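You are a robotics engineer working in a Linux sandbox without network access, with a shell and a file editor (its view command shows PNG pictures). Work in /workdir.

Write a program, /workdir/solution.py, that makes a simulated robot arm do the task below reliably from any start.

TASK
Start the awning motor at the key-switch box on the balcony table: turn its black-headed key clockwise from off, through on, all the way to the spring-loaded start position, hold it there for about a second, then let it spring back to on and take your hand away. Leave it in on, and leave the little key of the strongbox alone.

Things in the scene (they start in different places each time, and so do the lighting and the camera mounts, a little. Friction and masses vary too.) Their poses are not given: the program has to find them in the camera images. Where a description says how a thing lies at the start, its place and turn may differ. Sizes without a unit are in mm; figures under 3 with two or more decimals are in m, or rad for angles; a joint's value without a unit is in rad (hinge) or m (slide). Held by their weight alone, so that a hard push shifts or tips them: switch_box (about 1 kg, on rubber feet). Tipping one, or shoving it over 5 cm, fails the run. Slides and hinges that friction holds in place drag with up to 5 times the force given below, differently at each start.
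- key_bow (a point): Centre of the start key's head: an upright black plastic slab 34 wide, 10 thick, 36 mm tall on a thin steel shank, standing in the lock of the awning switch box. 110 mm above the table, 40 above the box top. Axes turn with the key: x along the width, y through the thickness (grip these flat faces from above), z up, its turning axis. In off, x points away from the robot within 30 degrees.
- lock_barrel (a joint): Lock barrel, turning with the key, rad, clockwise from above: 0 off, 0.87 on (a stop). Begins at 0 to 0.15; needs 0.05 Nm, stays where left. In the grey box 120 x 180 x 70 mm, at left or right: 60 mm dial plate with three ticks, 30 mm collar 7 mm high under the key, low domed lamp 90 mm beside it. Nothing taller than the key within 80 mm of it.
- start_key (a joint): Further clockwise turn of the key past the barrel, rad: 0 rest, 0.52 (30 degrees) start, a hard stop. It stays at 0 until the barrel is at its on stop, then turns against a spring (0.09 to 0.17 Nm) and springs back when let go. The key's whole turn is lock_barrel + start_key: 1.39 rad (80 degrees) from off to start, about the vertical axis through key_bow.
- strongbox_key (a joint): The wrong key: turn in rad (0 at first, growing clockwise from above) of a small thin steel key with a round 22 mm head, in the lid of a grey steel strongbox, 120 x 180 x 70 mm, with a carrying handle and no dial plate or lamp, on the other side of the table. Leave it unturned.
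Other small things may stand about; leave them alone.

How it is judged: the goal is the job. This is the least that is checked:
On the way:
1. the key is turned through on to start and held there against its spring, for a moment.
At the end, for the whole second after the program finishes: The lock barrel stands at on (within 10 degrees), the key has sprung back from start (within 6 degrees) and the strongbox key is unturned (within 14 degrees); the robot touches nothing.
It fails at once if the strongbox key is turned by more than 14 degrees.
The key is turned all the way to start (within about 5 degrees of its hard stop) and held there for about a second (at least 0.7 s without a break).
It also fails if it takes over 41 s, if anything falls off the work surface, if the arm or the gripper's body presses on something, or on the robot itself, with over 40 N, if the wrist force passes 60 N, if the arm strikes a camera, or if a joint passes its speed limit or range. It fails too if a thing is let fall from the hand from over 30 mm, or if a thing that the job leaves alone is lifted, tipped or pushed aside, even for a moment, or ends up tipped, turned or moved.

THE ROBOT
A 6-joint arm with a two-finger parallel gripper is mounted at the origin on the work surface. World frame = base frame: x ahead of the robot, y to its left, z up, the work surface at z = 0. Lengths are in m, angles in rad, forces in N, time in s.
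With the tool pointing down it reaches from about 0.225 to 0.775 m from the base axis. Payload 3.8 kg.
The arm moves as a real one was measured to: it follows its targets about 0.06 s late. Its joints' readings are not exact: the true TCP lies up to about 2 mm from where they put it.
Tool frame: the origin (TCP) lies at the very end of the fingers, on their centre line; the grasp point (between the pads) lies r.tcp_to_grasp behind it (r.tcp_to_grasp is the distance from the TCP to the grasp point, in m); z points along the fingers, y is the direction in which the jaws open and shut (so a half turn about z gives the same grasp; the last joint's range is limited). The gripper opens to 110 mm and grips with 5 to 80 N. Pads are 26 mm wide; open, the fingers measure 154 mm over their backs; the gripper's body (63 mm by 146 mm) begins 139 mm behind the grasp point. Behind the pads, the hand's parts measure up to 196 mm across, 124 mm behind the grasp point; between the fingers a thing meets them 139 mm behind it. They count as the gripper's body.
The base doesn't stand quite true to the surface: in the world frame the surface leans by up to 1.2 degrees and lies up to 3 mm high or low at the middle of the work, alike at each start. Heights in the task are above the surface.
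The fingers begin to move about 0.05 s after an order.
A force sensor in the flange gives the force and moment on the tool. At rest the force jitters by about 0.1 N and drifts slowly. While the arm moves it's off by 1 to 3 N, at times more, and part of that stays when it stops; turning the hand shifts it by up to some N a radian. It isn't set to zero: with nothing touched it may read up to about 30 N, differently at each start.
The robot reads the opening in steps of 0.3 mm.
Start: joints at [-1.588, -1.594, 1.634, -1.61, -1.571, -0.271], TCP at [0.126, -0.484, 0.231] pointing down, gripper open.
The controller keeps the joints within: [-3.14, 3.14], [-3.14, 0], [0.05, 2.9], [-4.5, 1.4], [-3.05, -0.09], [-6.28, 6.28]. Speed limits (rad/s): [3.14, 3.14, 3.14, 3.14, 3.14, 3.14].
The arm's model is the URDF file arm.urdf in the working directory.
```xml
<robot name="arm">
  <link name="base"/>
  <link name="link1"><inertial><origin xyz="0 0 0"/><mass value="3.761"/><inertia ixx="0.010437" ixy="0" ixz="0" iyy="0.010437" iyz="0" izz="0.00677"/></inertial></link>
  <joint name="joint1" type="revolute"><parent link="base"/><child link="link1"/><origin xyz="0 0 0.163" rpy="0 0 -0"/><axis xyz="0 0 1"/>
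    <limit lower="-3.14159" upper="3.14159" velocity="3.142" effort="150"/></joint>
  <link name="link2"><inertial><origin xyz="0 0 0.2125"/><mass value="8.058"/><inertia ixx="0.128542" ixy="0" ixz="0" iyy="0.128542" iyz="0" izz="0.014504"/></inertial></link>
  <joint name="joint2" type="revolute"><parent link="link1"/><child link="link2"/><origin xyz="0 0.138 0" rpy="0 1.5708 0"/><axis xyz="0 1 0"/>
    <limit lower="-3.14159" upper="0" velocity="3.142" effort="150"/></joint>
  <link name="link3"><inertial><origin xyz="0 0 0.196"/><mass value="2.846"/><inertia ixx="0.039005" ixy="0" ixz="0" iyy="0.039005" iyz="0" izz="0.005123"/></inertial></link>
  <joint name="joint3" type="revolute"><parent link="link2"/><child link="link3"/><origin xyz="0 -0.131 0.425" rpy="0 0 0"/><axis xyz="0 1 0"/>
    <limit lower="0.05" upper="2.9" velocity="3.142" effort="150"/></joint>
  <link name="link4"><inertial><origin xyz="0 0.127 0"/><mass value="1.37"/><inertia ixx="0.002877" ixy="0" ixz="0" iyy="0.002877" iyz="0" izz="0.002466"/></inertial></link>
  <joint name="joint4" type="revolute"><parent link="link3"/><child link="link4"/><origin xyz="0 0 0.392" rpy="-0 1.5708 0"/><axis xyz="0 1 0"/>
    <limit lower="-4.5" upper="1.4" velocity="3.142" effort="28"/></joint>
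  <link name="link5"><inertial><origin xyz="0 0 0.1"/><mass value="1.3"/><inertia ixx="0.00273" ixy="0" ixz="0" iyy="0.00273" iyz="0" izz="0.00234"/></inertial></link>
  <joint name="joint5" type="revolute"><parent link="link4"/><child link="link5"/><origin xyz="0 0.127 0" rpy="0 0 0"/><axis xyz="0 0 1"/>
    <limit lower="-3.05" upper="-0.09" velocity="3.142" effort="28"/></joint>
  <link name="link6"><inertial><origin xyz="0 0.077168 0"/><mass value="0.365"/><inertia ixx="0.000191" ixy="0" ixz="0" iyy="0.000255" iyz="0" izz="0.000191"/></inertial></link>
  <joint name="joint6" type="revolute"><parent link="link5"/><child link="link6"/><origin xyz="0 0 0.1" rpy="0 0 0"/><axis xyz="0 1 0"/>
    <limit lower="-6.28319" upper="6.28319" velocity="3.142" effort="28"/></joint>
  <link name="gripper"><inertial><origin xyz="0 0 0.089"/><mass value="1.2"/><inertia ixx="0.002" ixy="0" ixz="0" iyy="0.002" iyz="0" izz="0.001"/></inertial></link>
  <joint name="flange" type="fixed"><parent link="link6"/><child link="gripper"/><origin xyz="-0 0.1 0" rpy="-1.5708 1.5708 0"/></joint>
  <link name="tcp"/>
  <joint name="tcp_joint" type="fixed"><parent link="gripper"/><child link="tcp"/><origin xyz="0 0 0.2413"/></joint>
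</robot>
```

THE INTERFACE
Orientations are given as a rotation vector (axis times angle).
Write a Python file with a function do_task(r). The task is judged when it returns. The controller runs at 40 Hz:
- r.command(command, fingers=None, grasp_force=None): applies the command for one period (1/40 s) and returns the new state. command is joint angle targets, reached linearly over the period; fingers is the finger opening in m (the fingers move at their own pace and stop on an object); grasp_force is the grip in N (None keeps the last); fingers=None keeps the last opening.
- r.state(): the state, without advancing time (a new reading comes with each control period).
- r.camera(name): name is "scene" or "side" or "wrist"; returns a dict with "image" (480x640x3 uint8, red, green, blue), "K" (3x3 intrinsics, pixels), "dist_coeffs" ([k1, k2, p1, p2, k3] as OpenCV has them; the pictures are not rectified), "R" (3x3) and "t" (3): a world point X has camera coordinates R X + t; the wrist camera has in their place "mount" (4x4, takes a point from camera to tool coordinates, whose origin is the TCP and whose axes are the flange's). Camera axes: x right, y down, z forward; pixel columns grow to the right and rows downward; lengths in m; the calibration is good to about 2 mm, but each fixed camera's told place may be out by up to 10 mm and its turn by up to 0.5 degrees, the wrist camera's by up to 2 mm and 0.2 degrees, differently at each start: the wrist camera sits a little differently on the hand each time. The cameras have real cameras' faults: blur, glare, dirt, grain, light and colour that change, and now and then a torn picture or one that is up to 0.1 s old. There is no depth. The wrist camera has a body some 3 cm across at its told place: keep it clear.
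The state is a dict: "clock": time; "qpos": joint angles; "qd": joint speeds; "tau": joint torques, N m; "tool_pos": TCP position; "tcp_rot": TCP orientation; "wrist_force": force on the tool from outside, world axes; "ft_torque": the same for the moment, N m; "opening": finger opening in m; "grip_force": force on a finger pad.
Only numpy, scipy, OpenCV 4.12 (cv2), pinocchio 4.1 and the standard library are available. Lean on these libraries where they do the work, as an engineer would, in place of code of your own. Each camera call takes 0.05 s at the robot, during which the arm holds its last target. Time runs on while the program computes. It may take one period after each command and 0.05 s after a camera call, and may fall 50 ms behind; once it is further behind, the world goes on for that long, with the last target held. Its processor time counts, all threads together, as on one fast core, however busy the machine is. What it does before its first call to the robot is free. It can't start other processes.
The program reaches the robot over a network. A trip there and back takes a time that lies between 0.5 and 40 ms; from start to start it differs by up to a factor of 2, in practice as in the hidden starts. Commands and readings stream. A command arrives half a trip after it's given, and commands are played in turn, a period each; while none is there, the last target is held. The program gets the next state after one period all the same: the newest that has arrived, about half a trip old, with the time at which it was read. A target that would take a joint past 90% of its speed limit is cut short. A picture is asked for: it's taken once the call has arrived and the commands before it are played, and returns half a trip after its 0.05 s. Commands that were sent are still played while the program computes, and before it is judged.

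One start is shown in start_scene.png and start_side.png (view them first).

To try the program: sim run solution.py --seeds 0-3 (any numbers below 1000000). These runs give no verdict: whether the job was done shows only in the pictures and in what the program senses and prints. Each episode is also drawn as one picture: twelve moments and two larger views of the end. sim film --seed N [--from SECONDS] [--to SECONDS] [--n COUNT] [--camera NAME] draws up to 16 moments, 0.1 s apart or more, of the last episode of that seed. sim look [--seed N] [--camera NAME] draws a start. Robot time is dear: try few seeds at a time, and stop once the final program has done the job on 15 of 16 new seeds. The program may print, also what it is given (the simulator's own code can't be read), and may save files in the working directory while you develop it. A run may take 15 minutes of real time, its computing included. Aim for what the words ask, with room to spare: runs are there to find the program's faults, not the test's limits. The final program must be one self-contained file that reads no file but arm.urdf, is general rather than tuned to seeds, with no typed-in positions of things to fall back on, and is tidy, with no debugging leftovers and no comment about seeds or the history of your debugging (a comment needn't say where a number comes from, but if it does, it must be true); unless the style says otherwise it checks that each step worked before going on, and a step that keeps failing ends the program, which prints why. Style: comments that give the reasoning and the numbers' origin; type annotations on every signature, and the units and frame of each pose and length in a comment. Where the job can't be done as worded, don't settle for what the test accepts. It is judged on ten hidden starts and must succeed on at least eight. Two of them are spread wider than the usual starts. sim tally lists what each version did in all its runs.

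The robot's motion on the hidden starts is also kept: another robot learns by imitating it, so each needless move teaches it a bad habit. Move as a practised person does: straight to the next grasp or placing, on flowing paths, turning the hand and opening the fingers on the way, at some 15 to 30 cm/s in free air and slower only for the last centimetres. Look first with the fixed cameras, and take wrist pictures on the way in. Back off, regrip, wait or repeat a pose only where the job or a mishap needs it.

```bash
cd /workdir; ls -la; sim --help; nproc; python3 -c "import cv2; print(cv2.__version__)"
```

View /workdir/start_scene.png

View /workdir/start_side.png

```text
total 772
drwxr-xr-x  3 agent agent   4096 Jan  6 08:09 .
drwxr-xr-x 23 root  root    4096 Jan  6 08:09 ..
-rw-r--r--  1 agent agent   2853 Jan  1  1970 arm.urdf
drwxr-xr-x  2 agent agent   4096 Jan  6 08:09 pics
-rw-r--r--  1 agent agent 399807 Jan  1  1970 start_scene.png
-rw-r--r--  1 agent agent 369988 Jan  1  1970 start_side.png
usage: sim [-h] {run,look,film,tally} ...

positional arguments:
  {run,look,film,tally}

options:
  -h, --help            show this help message and exit
4
4.12.0
```

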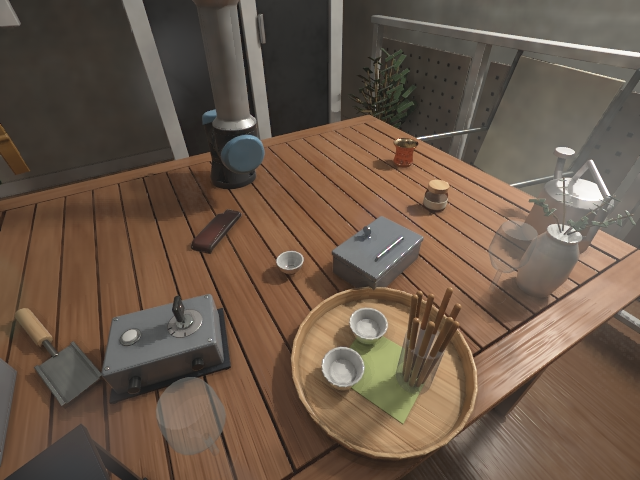

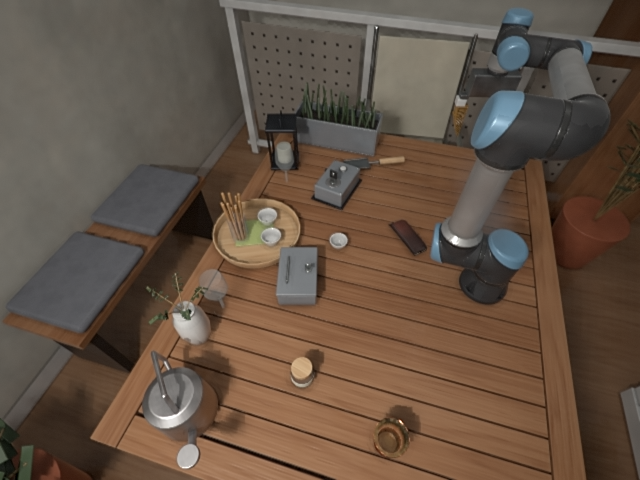

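```bash
cd /workdir; for c in run look film tally; do sim $c -h; done; ls pics; sim look --seed 1; sim look --seed 1 --camera wrist; ls pics
```

```text
usage: sim run [-h] [--seeds SEEDS] [--film] program

positional arguments:
  program

options:
  -h, --help     show this help message and exit
  --seeds SEEDS
  --film
usage: sim look [-h] [--seed SEED] [--camera CAMERA]

options:
  -h, --help       show this help message and exit
  --seed SEED
  --camera CAMERA
usage: sim film [-h] [--seed SEED] [--from START] [--to STOP] [--n N]
                [--camera CAMERA]

options:
  -h, --help       show this help message and exit
  --seed SEED
  --from START
  --to STOP
  --n N
  --camera CAMERA
usage: sim tally [-h] [program]

positional arguments:
  program

options:
  -h, --help  show this help message and exit
picture: /workdir/pics/look_1.png
picture: /workdir/pics/look_2.png
look_1.png
look_2.png
```

```bash
cd /workdir; mkdir -p data; cat > capture.py <<'E'
import pickle, time, glob, numpy as np
def do_task(r):
    d={'state':r.state()}
    for n in ('scene','side','wrist'):
        d[n]=[r.camera(n) for _ in range(2)]
    k=int(time.time()*1e6)
    pickle.dump(d,open(f'/workdir/data/cap_{k}.pkl','wb'))
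    np.set_printoptions(precision=4,suppress=True)
    print(k, r.tcp_to_grasp, r.state())
    for n in ('scene','side','wrist'):
        print(n,{a:b for a,b in d[n][0].items() if a!='image'})
E
sim run capture.py --seeds 0-3; ls data pics
```

View /workdir/pics/look_1.png

View /workdir/pics/look_2.png

```text
seed 0: ran (1.72 s)
  peaks (forces smoothed over 0.04 s; joint_speed as a share of its limit): {'wrist_N': 0.04, 'joint_speed': 0.0}
  printed:
    1799222984450418 0.0189 {'clock': 0.4167, 'qpos': array([-1.5883, -1.5943,  1.6338, -1.6103, -1.5708, -0.2713]), 'qd': array([-0.0026,  0.0012, -0.004 , -0.002 ,  0.0003, -0.0003]), 'tau': array([  0.1313, -23.7562, -24.5444,  -2.8112,   0.0319,  -0.0143]), 'tool_pos': array([ 0.1255, -0.484 ,  0.2311]), 'tcp_rot': array([ 1.9224,  2.4847, -0.    ]), 'wrist_force': array([  4.0427,   7.8978, -13.3003]), 'ft_torque': array([ 0.2567, -0.2671, -0.081 ]), 'grip_force': 0.0, 'opening': 0.11040799999999999}
    scene {'K': array([[329.5111,   0.    , 319.5   ],
           [  0.    , 329.5111, 239.5   ],
           [  0.    ,   0.    ,   1.    ]]), 'dist_coeffs': array([-0.0091,  0.0116,  0.    ,  0.    ,  0.    ]), 'R': array([[ 0.5   ,  0.866 , -0.0024],
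           [ 0.5559, -0.3231, -0.7659],
           [-0.664 ,  0.3817, -0.643 ]]), 't': array([-0.2968, -0.1999,  1.1127])}
    side {'K': array([[350.3133,   0.    , 325.2467],
           [  0.    , 350.3133, 249.5733],
           [  0.    ,   0.    ,   1.    ]]), 'dist_coeffs': array([0., 0., 0., 0., 0.]), 'R': array([[-0.96  , -0.2792,  0.0188],
           [-0.2251,  0.7305, -0.6448],
           [ 0.1663, -0.6232, -0.7642]]), 't': array([0.5095, 0.1439, 1.1435])}
    wrist {'K': array([[432.4,   0. , 320.5],
           [  0. , 432.2, 239.9],
           [  0. ,   0. ,   1. ]]), 'dist_coeffs': array([-0.028 ,  0.0185,  0.    ,  0.    ,  0.    ]), 'mount': array([[ 0.0005,  0.9787,  0.2052, -0.0677],
           [-1.    ,  0.0007, -0.001 , -0.0162],
           [-0.0011, -0.2052,  0.9787, -0.2217],
           [ 0.    ,  0.    ,  0.    ,  1.    ]])}
seed 1: ran (1.67 s)
  peaks (forces smoothed over 0.04 s; joint_speed as a share of its limit): {'wrist_N': 0.04, 'joint_speed': 0.0}
  printed:
    1799222983966665 0.0189 {'clock': 0.3667, 'qpos': array([-1.5883, -1.5943,  1.6338, -1.6103, -1.5708, -0.2713]), 'qd': array([ 0.0002,  0.0014, -0.0011, -0.0002,  0.0051, -0.0023]), 'tau': array([  0.1869, -23.8066, -24.5078,  -2.7931,   0.0256,   0.0088]), 'tool_pos': array([ 0.1256, -0.484 ,  0.2311]), 'tcp_rot': array([1.9224, 2.4847, 0.    ]), 'wrist_force': array([ 1.3917, -7.7841, -3.4084]), 'ft_torque': array([-0.0951, -0.0048, -0.0154]), 'grip_force': 0.0, 'opening': 0.11040799999999999}
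    scene {'K': array([[329.5111,   0.    , 319.5   ],
           [  0.    , 329.5111, 239.5   ],
           [  0.    ,   0.    ,   1.    ]]), 'dist_coeffs': array([-0.0091,  0.0116,  0.    ,  0.    ,  0.    ]), 'R': array([[ 0.5327,  0.8463,  0.0028],
           [ 0.5132, -0.3204, -0.7962],
           [-0.6729,  0.4255, -0.605 ]]), 't': array([-0.3217, -0.182 ,  1.0968])}
    side {'K': array([[350.3133,   0.    , 325.2467],
           [  0.    , 350.3133, 249.5733],
           [  0.    ,   0.    ,   1.    ]]), 'dist_coeffs': array([0., 0., 0., 0., 0.]), 'R': array([[-0.9702, -0.2421, -0.0091],
           [-0.1799,  0.7452, -0.6421],
           [ 0.1623, -0.6214, -0.7665]]), 't': array([0.5151, 0.1144, 1.1658])}
    wrist {'K': array([[432.4,   0. , 320.5],
           [  0. , 432.2, 239.9],
           [  0. ,   0. ,   1. ]]), 'dist_coeffs': array([-0.028 ,  0.0185,  0.    ,  0.    ,  0.    ]), 'mount': array([[ 0.0005,  0.9787,  0.2052, -0.0677],
           [-1.    ,  0.0007, -0.001 , -0.0162],
           [-0.0011, -0.2052,  0.9787, -0.2217],
           [ 0.    ,  0.    ,  0.    ,  1.    ]])}
seed 2: ran (1.69 s)
  peaks (forces smoothed over 0.04 s; joint_speed as a share of its limit): {'wrist_N': 0.04, 'joint_speed': 0.0}
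  printed:
    1799222984434594 0.0189 {'clock': 0.3833, 'qpos': array([-1.5883, -1.5943,  1.6338, -1.6103, -1.5708, -0.2713]), 'qd': array([ 0.0006, -0.0005, -0.0035,  0.0002, -0.0003,  0.0003]), 'tau': array([  0.1707, -23.7981, -24.4999,  -2.7824,   0.0303,   0.0322]), 'tool_pos': array([ 0.1255, -0.484 ,  0.2311]), 'tcp_rot': array([-1.9225, -2.4847,  0.    ]), 'wrist_force': array([ -0.6191,  -2.8861, -11.1762]), 'ft_torque': array([-0.0108,  0.1672, -0.0407]), 'grip_force': 0.0, 'opening': 0.11040799999999999}
    scene {'K': array([[329.5111,   0.    , 319.5   ],
           [  0.    , 329.5111, 239.5   ],
           [  0.    ,   0.    ,   1.    ]]), 'dist_coeffs': array([-0.0091,  0.0116,  0.    ,  0.    ,  0.    ]), 'R': array([[ 0.4823,  0.8757, -0.0225],
           [ 0.5517, -0.3236, -0.7687],
           [-0.6804,  0.3584, -0.6392]]), 't': array([-0.2828, -0.2153,  1.1188])}
    side {'K': array([[350.3133,   0.    , 325.2467],
           [  0.    , 350.3133, 249.5733],
           [  0.    ,   0.    ,   1.    ]]), 'dist_coeffs': array([0., 0., 0., 0., 0.]), 'R': array([[-0.9594, -0.2822,  0.0015],
           [-0.2167,  0.7333, -0.6444],
           [ 0.1808, -0.6186, -0.7647]]), 't': array([0.5311, 0.147 , 1.1774])}
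    wrist {'K': array([[432.4,   0. , 320.5],
           [  0. , 432.2, 239.9],
           [  0. ,   0. ,   1. ]]), 'dist_coeffs': array([-0.028 ,  0.0185,  0.    ,  0.    ,  0.    ]), 'mount': array([[ 0.0005,  0.9787,  0.2052, -0.0677],
           [-1.    ,  0.0007, -0.001 , -0.0162],
           [-0.0011, -0.2052,  0.9787, -0.2217],
           [ 0.    ,  0.    ,  0.    ,  1.    ]])}
seed 3: ran (1.67 s)
  peaks (forces smoothed over 0.04 s; joint_speed as a share of its limit): {'wrist_N': 0.04, 'joint_speed': 0.0}
  printed:
    1799222984344476 0.0189 {'clock': 0.3667, 'qpos': array([-1.5883, -1.5943,  1.6338, -1.6103, -1.5708, -0.2713]), 'qd': array([-0.0017, -0.    ,  0.    ,  0.0027,  0.0031,  0.0011]), 'tau': array([  0.1366, -23.7855, -24.5493,  -2.7998,   0.0016,   0.0339]), 'tool_pos': array([ 0.1255, -0.484 ,  0.2311]), 'tcp_rot': array([-1.9224, -2.4847,  0.    ]), 'wrist_force': array([3.7729, 0.2725, 0.6479]), 'ft_torque': array([ 0.0162, -0.0591, -0.0262]), 'grip_force': 0.0, 'opening': 0.11040799999999999}
    scene {'K': array([[329.5111,   0.    , 319.5   ],
           [  0.    , 329.5111, 239.5   ],
           [  0.    ,   0.    ,   1.    ]]), 'dist_coeffs': array([-0.0091,  0.0116,  0.    ,  0.    ,  0.    ]), 'R': array([[ 0.4953,  0.8686, -0.0132],
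           [ 0.5501, -0.3254, -0.7691],
           [-0.6723,  0.3737, -0.639 ]]), 't': array([-0.2903, -0.2175,  1.1207])}
    side {'K': array([[350.3133,   0.    , 325.2467],
           [  0.    , 350.3133, 249.5733],
           [  0.    ,   0.    ,   1.    ]]), 'dist_coeffs': array([0., 0., 0., 0., 0.]), 'R': array([[-0.9634, -0.2677,  0.0098],
           [-0.2047,  0.7117, -0.672 ],
           [ 0.1729, -0.6494, -0.7405]]), 't': array([0.4982, 0.155 , 1.1616])}
    wrist {'K': array([[432.4,   0. , 320.5],
           [  0. , 432.2, 239.9],
           [  0. ,   0. ,   1. ]]), 'dist_coeffs': array([-0.028 ,  0.0185,  0.    ,  0.    ,  0.    ]), 'mount': array([[ 0.0005,  0.9787,  0.2052, -0.0677],
           [-1.    ,  0.0007, -0.001 , -0.0162],
           [-0.0011, -0.2052,  0.9787, -0.2217],
           [ 0.    ,  0.    ,  0.    ,  1.    ]])}
4 run
data:
cap_1799222983966665.pkl
cap_1799222984344476.pkl
cap_1799222984434594.pkl
cap_1799222984450418.pkl

pics:
look_1.png
look_2.png
```

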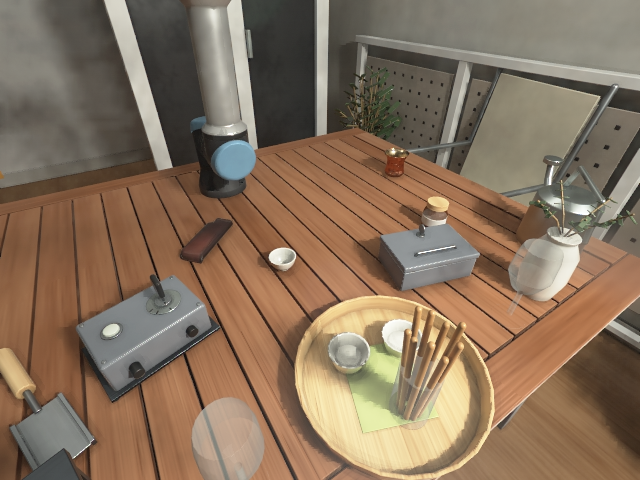

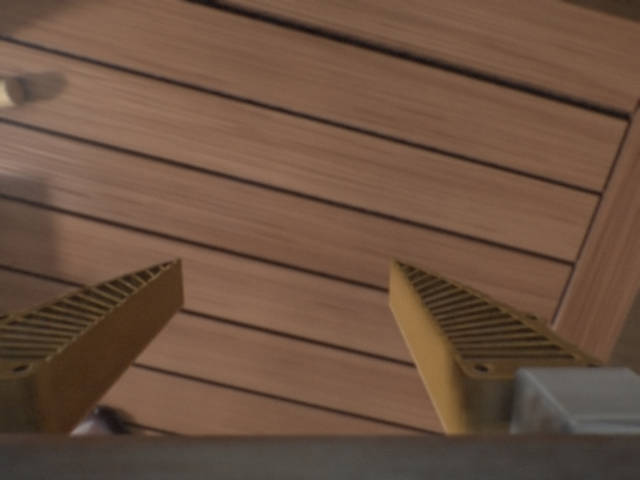

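```bash
cd /workdir; cat > capture.py <<'E'
import pickle, time, numpy as np
def do_task(r):
    d={'state':r.state()}
    for n in ('scene','side'):
        d[n]=[r.camera(n) for _ in range(1)]
    k=int(time.time()*1e6)
    pickle.dump(d,open(f'/workdir/data/cap_{k}.pkl','wb'))
    print('KEY',k)
E
cd data; mv cap_1799222984450418.pkl s0.pkl; mv cap_1799222983966665.pkl s1.pkl; mv cap_1799222984434594.pkl s2.pkl; mv cap_1799222984344476.pkl s3.pkl; cd ..
sim run capture.py --seeds 4-23 > log.txt; awk '/^seed/{s=$2; sub(":","",s)} /KEY/{print "mv data/cap_"$2".pkl data/s"s".pkl"}' log.txt | sh; ls data
cat > mont.py <<'E'
import pickle,cv2,numpy as np
for cam,box in (('scene',(0,150,560,480)),('side',(180,100,500,400))):
    ims=[]
    for s in range(24):
        im=pickle.load(open(f'data/s{s}.pkl','rb'))[cam][0]['image'][box[1]:box[3],box[0]:box[2],::-1].copy()
        cv2.putText(im,str(s),(5,20),0,.7,(0,255,255),2); ims.append(im)
    if cam=='scene':
        for h in range(2): cv2.imwrite(f'pics/m_{cam}{h}.png',np.vstack([np.hstack(ims[12*h+i*3:12*h+i*3+3]) for i in range(4)]))
    else: cv2.imwrite(f'pics/m_{cam}.png',np.vstack([np.hstack(ims[i*6:i*6+6]) for i in range(4)]))
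E
python3 mont.py
```

View /workdir/pics/m_scene0.png

View /workdir/pics/m_scene1.png

View /workdir/pics/m_side.png

```text
s0.pkl
s1.pkl
s10.pkl
s11.pkl
s12.pkl
s13.pkl
s14.pkl
s15.pkl
s16.pkl
s17.pkl
s18.pkl
s19.pkl
s2.pkl
s20.pkl
s21.pkl
s22.pkl
s23.pkl
s3.pkl
s4.pkl
s5.pkl
s6.pkl
s7.pkl
s8.pkl
s9.pkl
```

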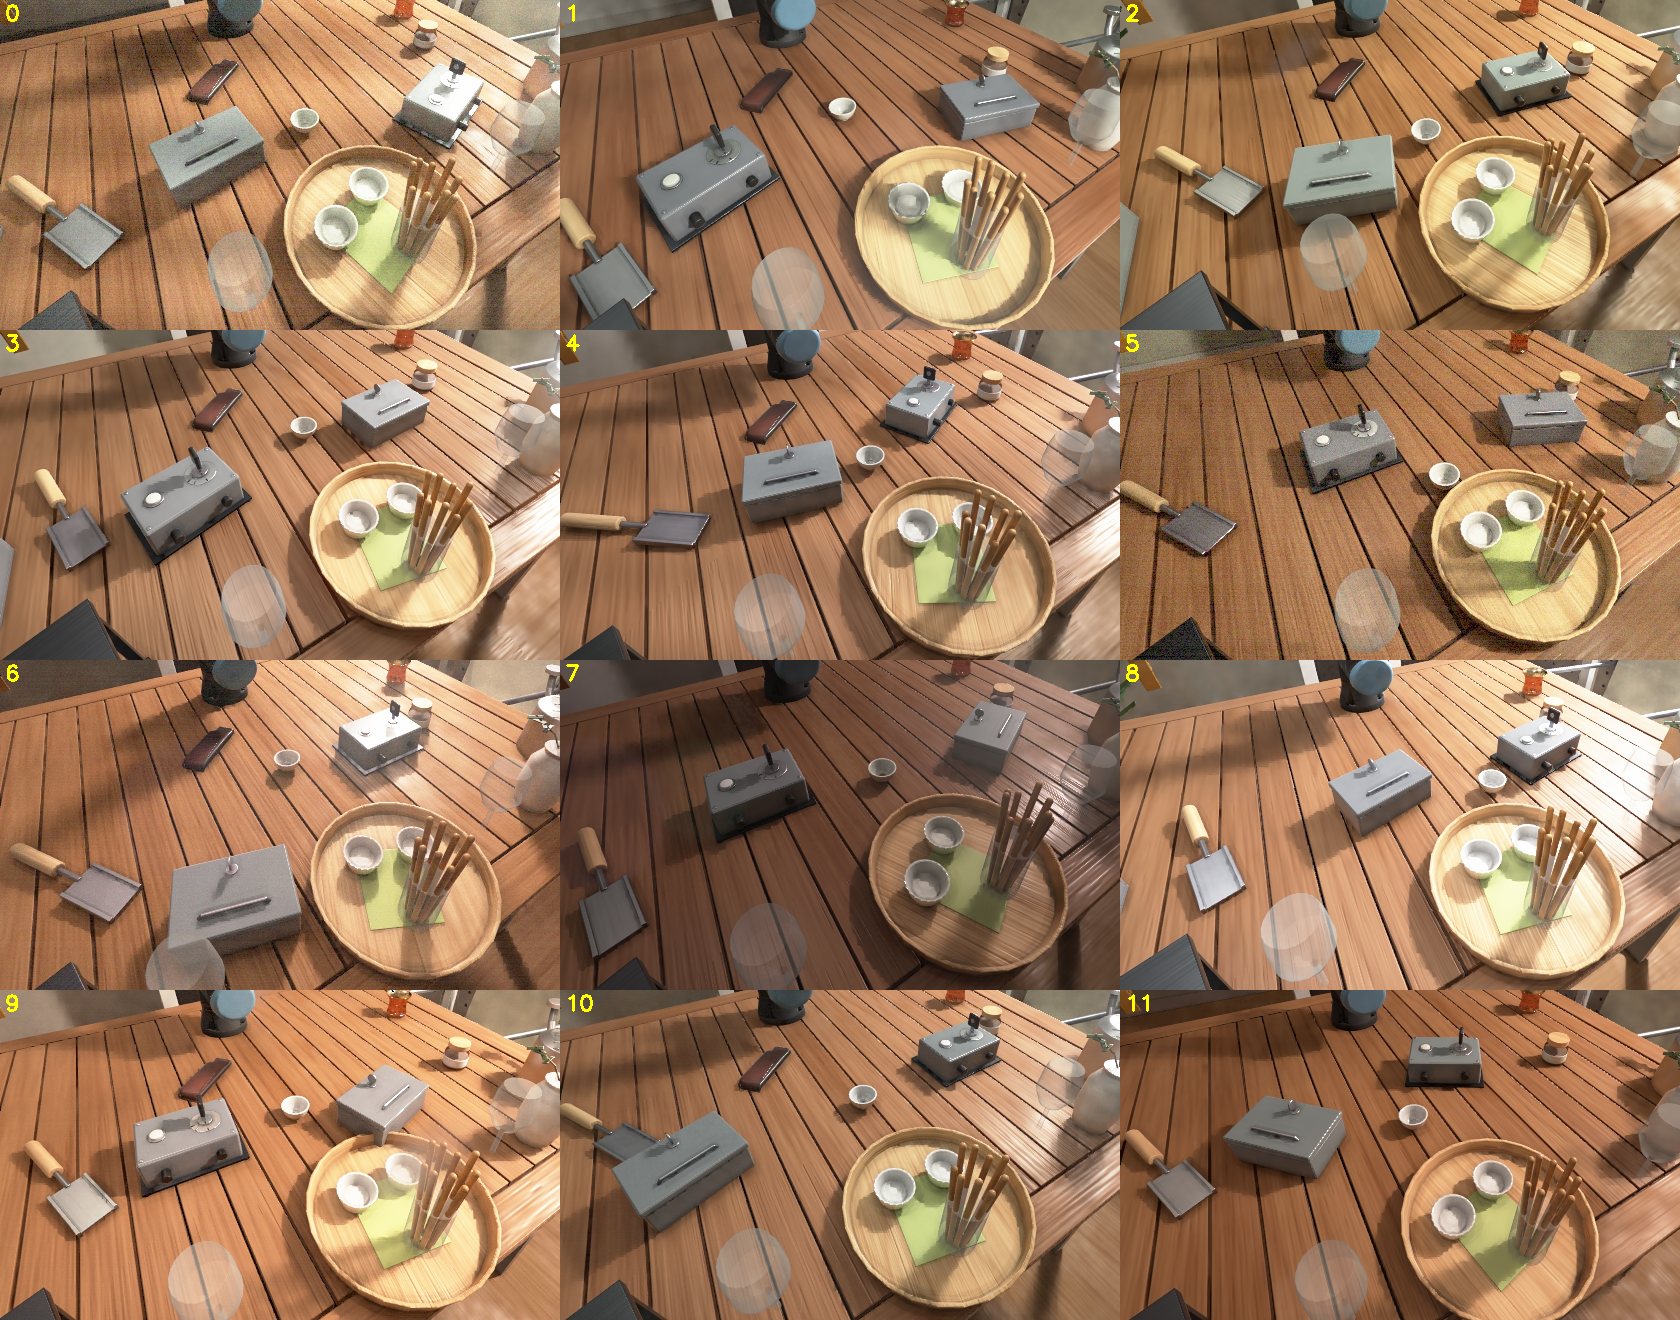

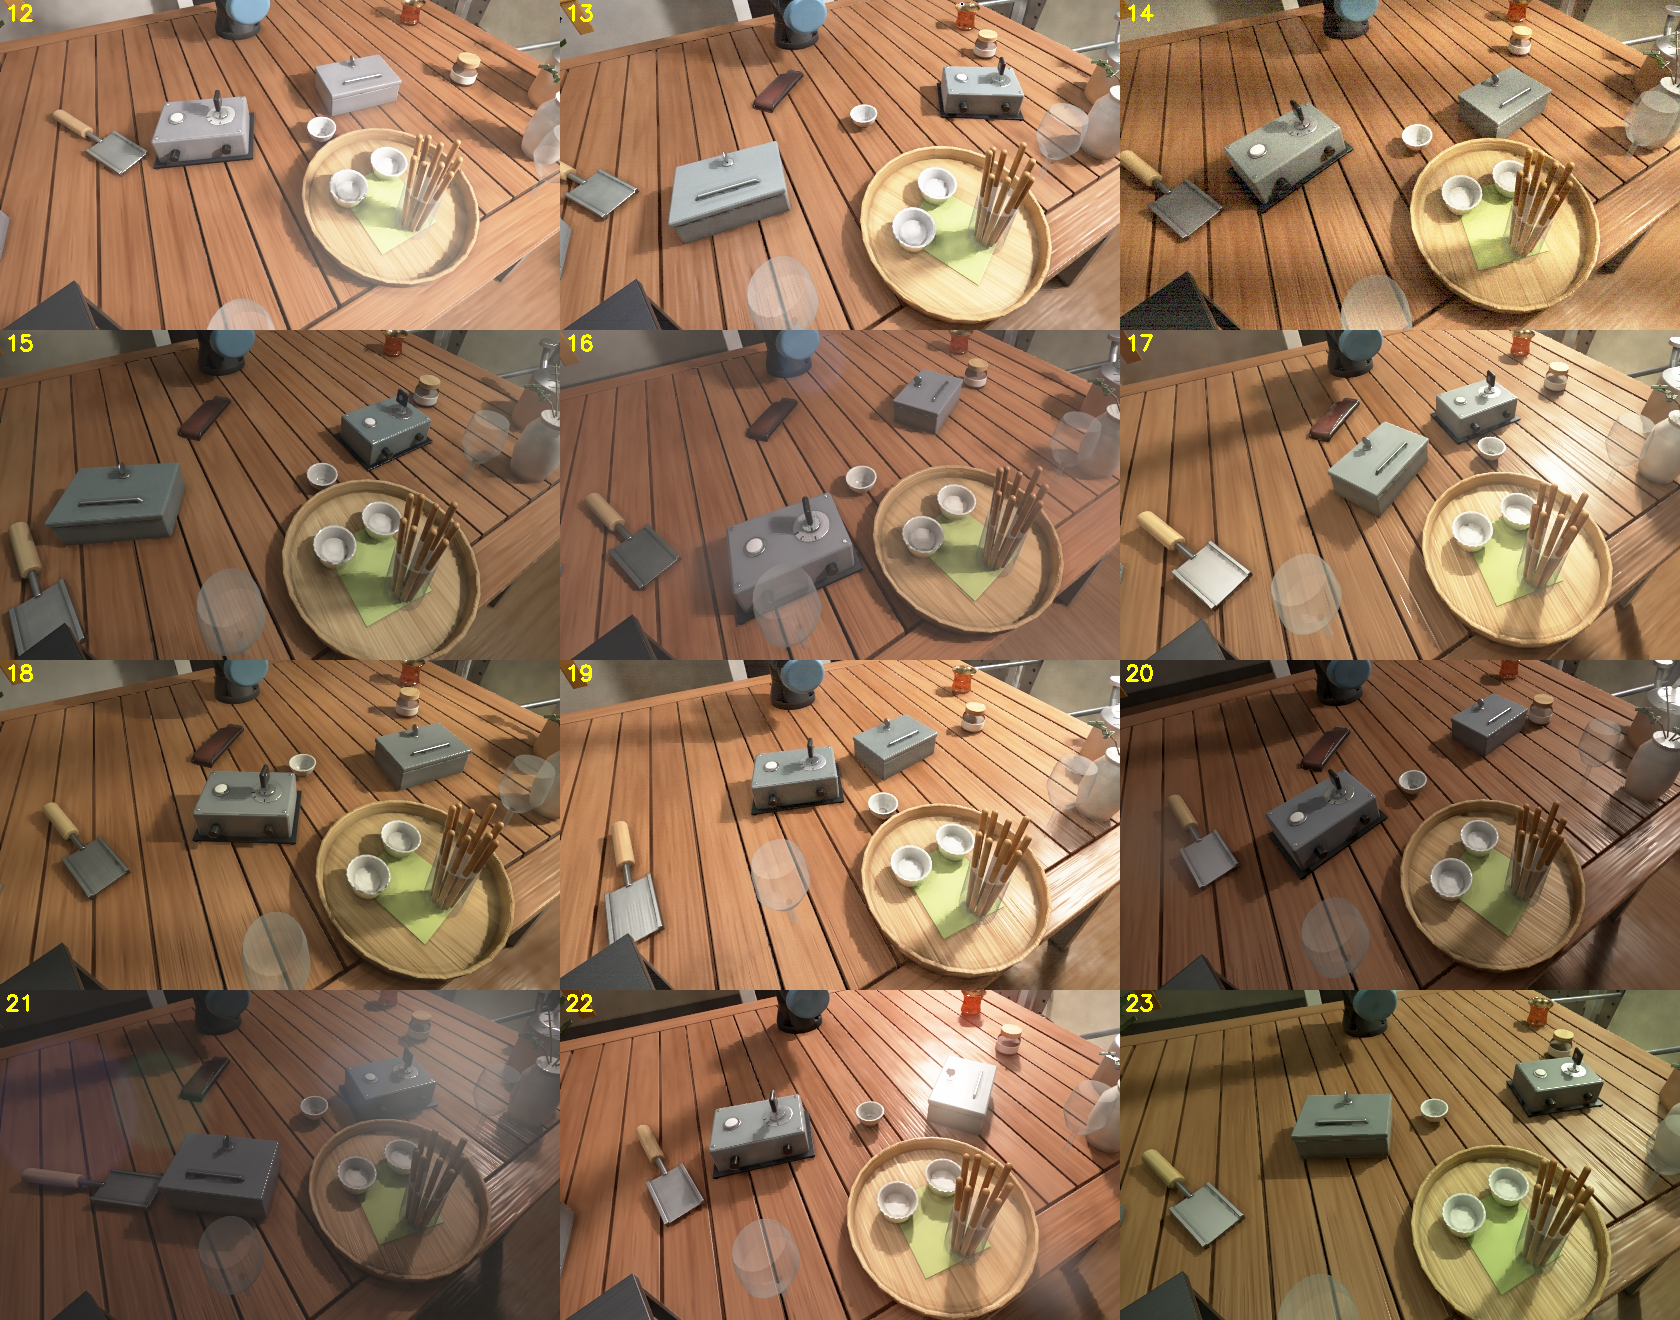

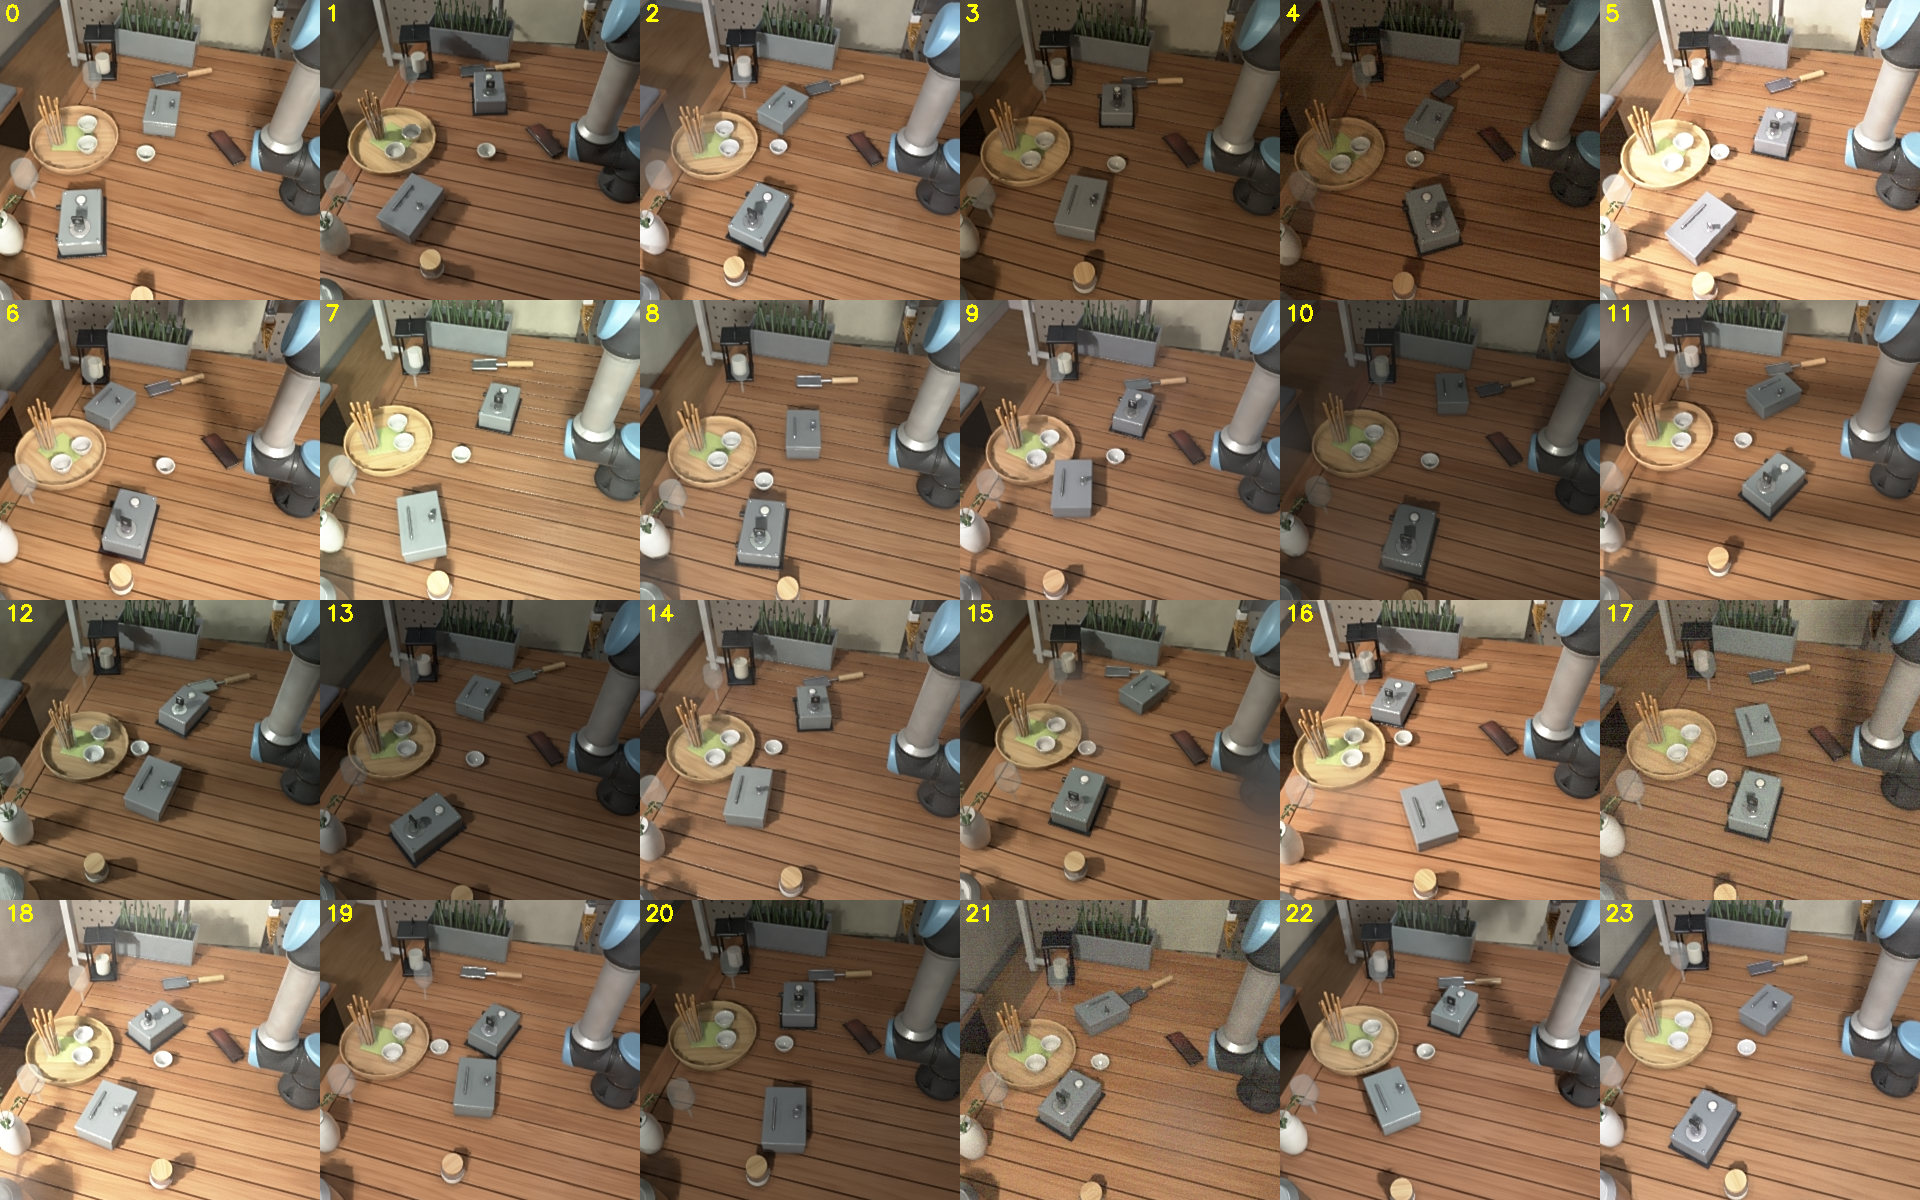

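```bash
cd /workdir; cat > rect.py <<'E'
import pickle,cv2,numpy as np
def proj(c,X):
    return cv2.projectPoints(X.reshape(-1,3),cv2.Rodrigues(c['R'])[0],c['t'],c['K'],c['dist_coeffs'])[0].reshape(X.shape[:-1]+(2,)).astype(np.float32)
xs=np.arange(0.2,0.75,0.001); ys=np.arange(-0.45,0.45,0.001)
X=np.stack([*np.meshgrid(xs,ys,indexing='ij'),np.full((len(xs),len(ys)),0.07)],-1)
rows=[]
for s in (1,2,16):
    d=pickle.load(open(f'data/s{s}.pkl','rb'))
    rows.append(np.hstack([cv2.remap(d[n][0]['image'][...,::-1],proj(d[n][0],X),None,cv2.INTER_CUBIC) for n in('scene','side')]))
    print([ -d[n][0]['R'].T@d[n][0]['t'] for n in('scene','side')])
cv2.imwrite('pics/r.png',np.vstack(rows))
E
python3 rect.py
```

View /workdir/pics/r.png

```text
[array([ 1.00288855, -0.25276274,  0.51955837]), array([0.33111153, 0.76380006, 0.97178635])]
[array([ 1.01641318, -0.22294945,  0.54332073]), array([0.32851223, 0.77037218, 0.99420182])]
[array([ 1.02386002, -0.23256584,  0.52829832]), array([0.34869902, 0.73713637, 0.96574328])]
```

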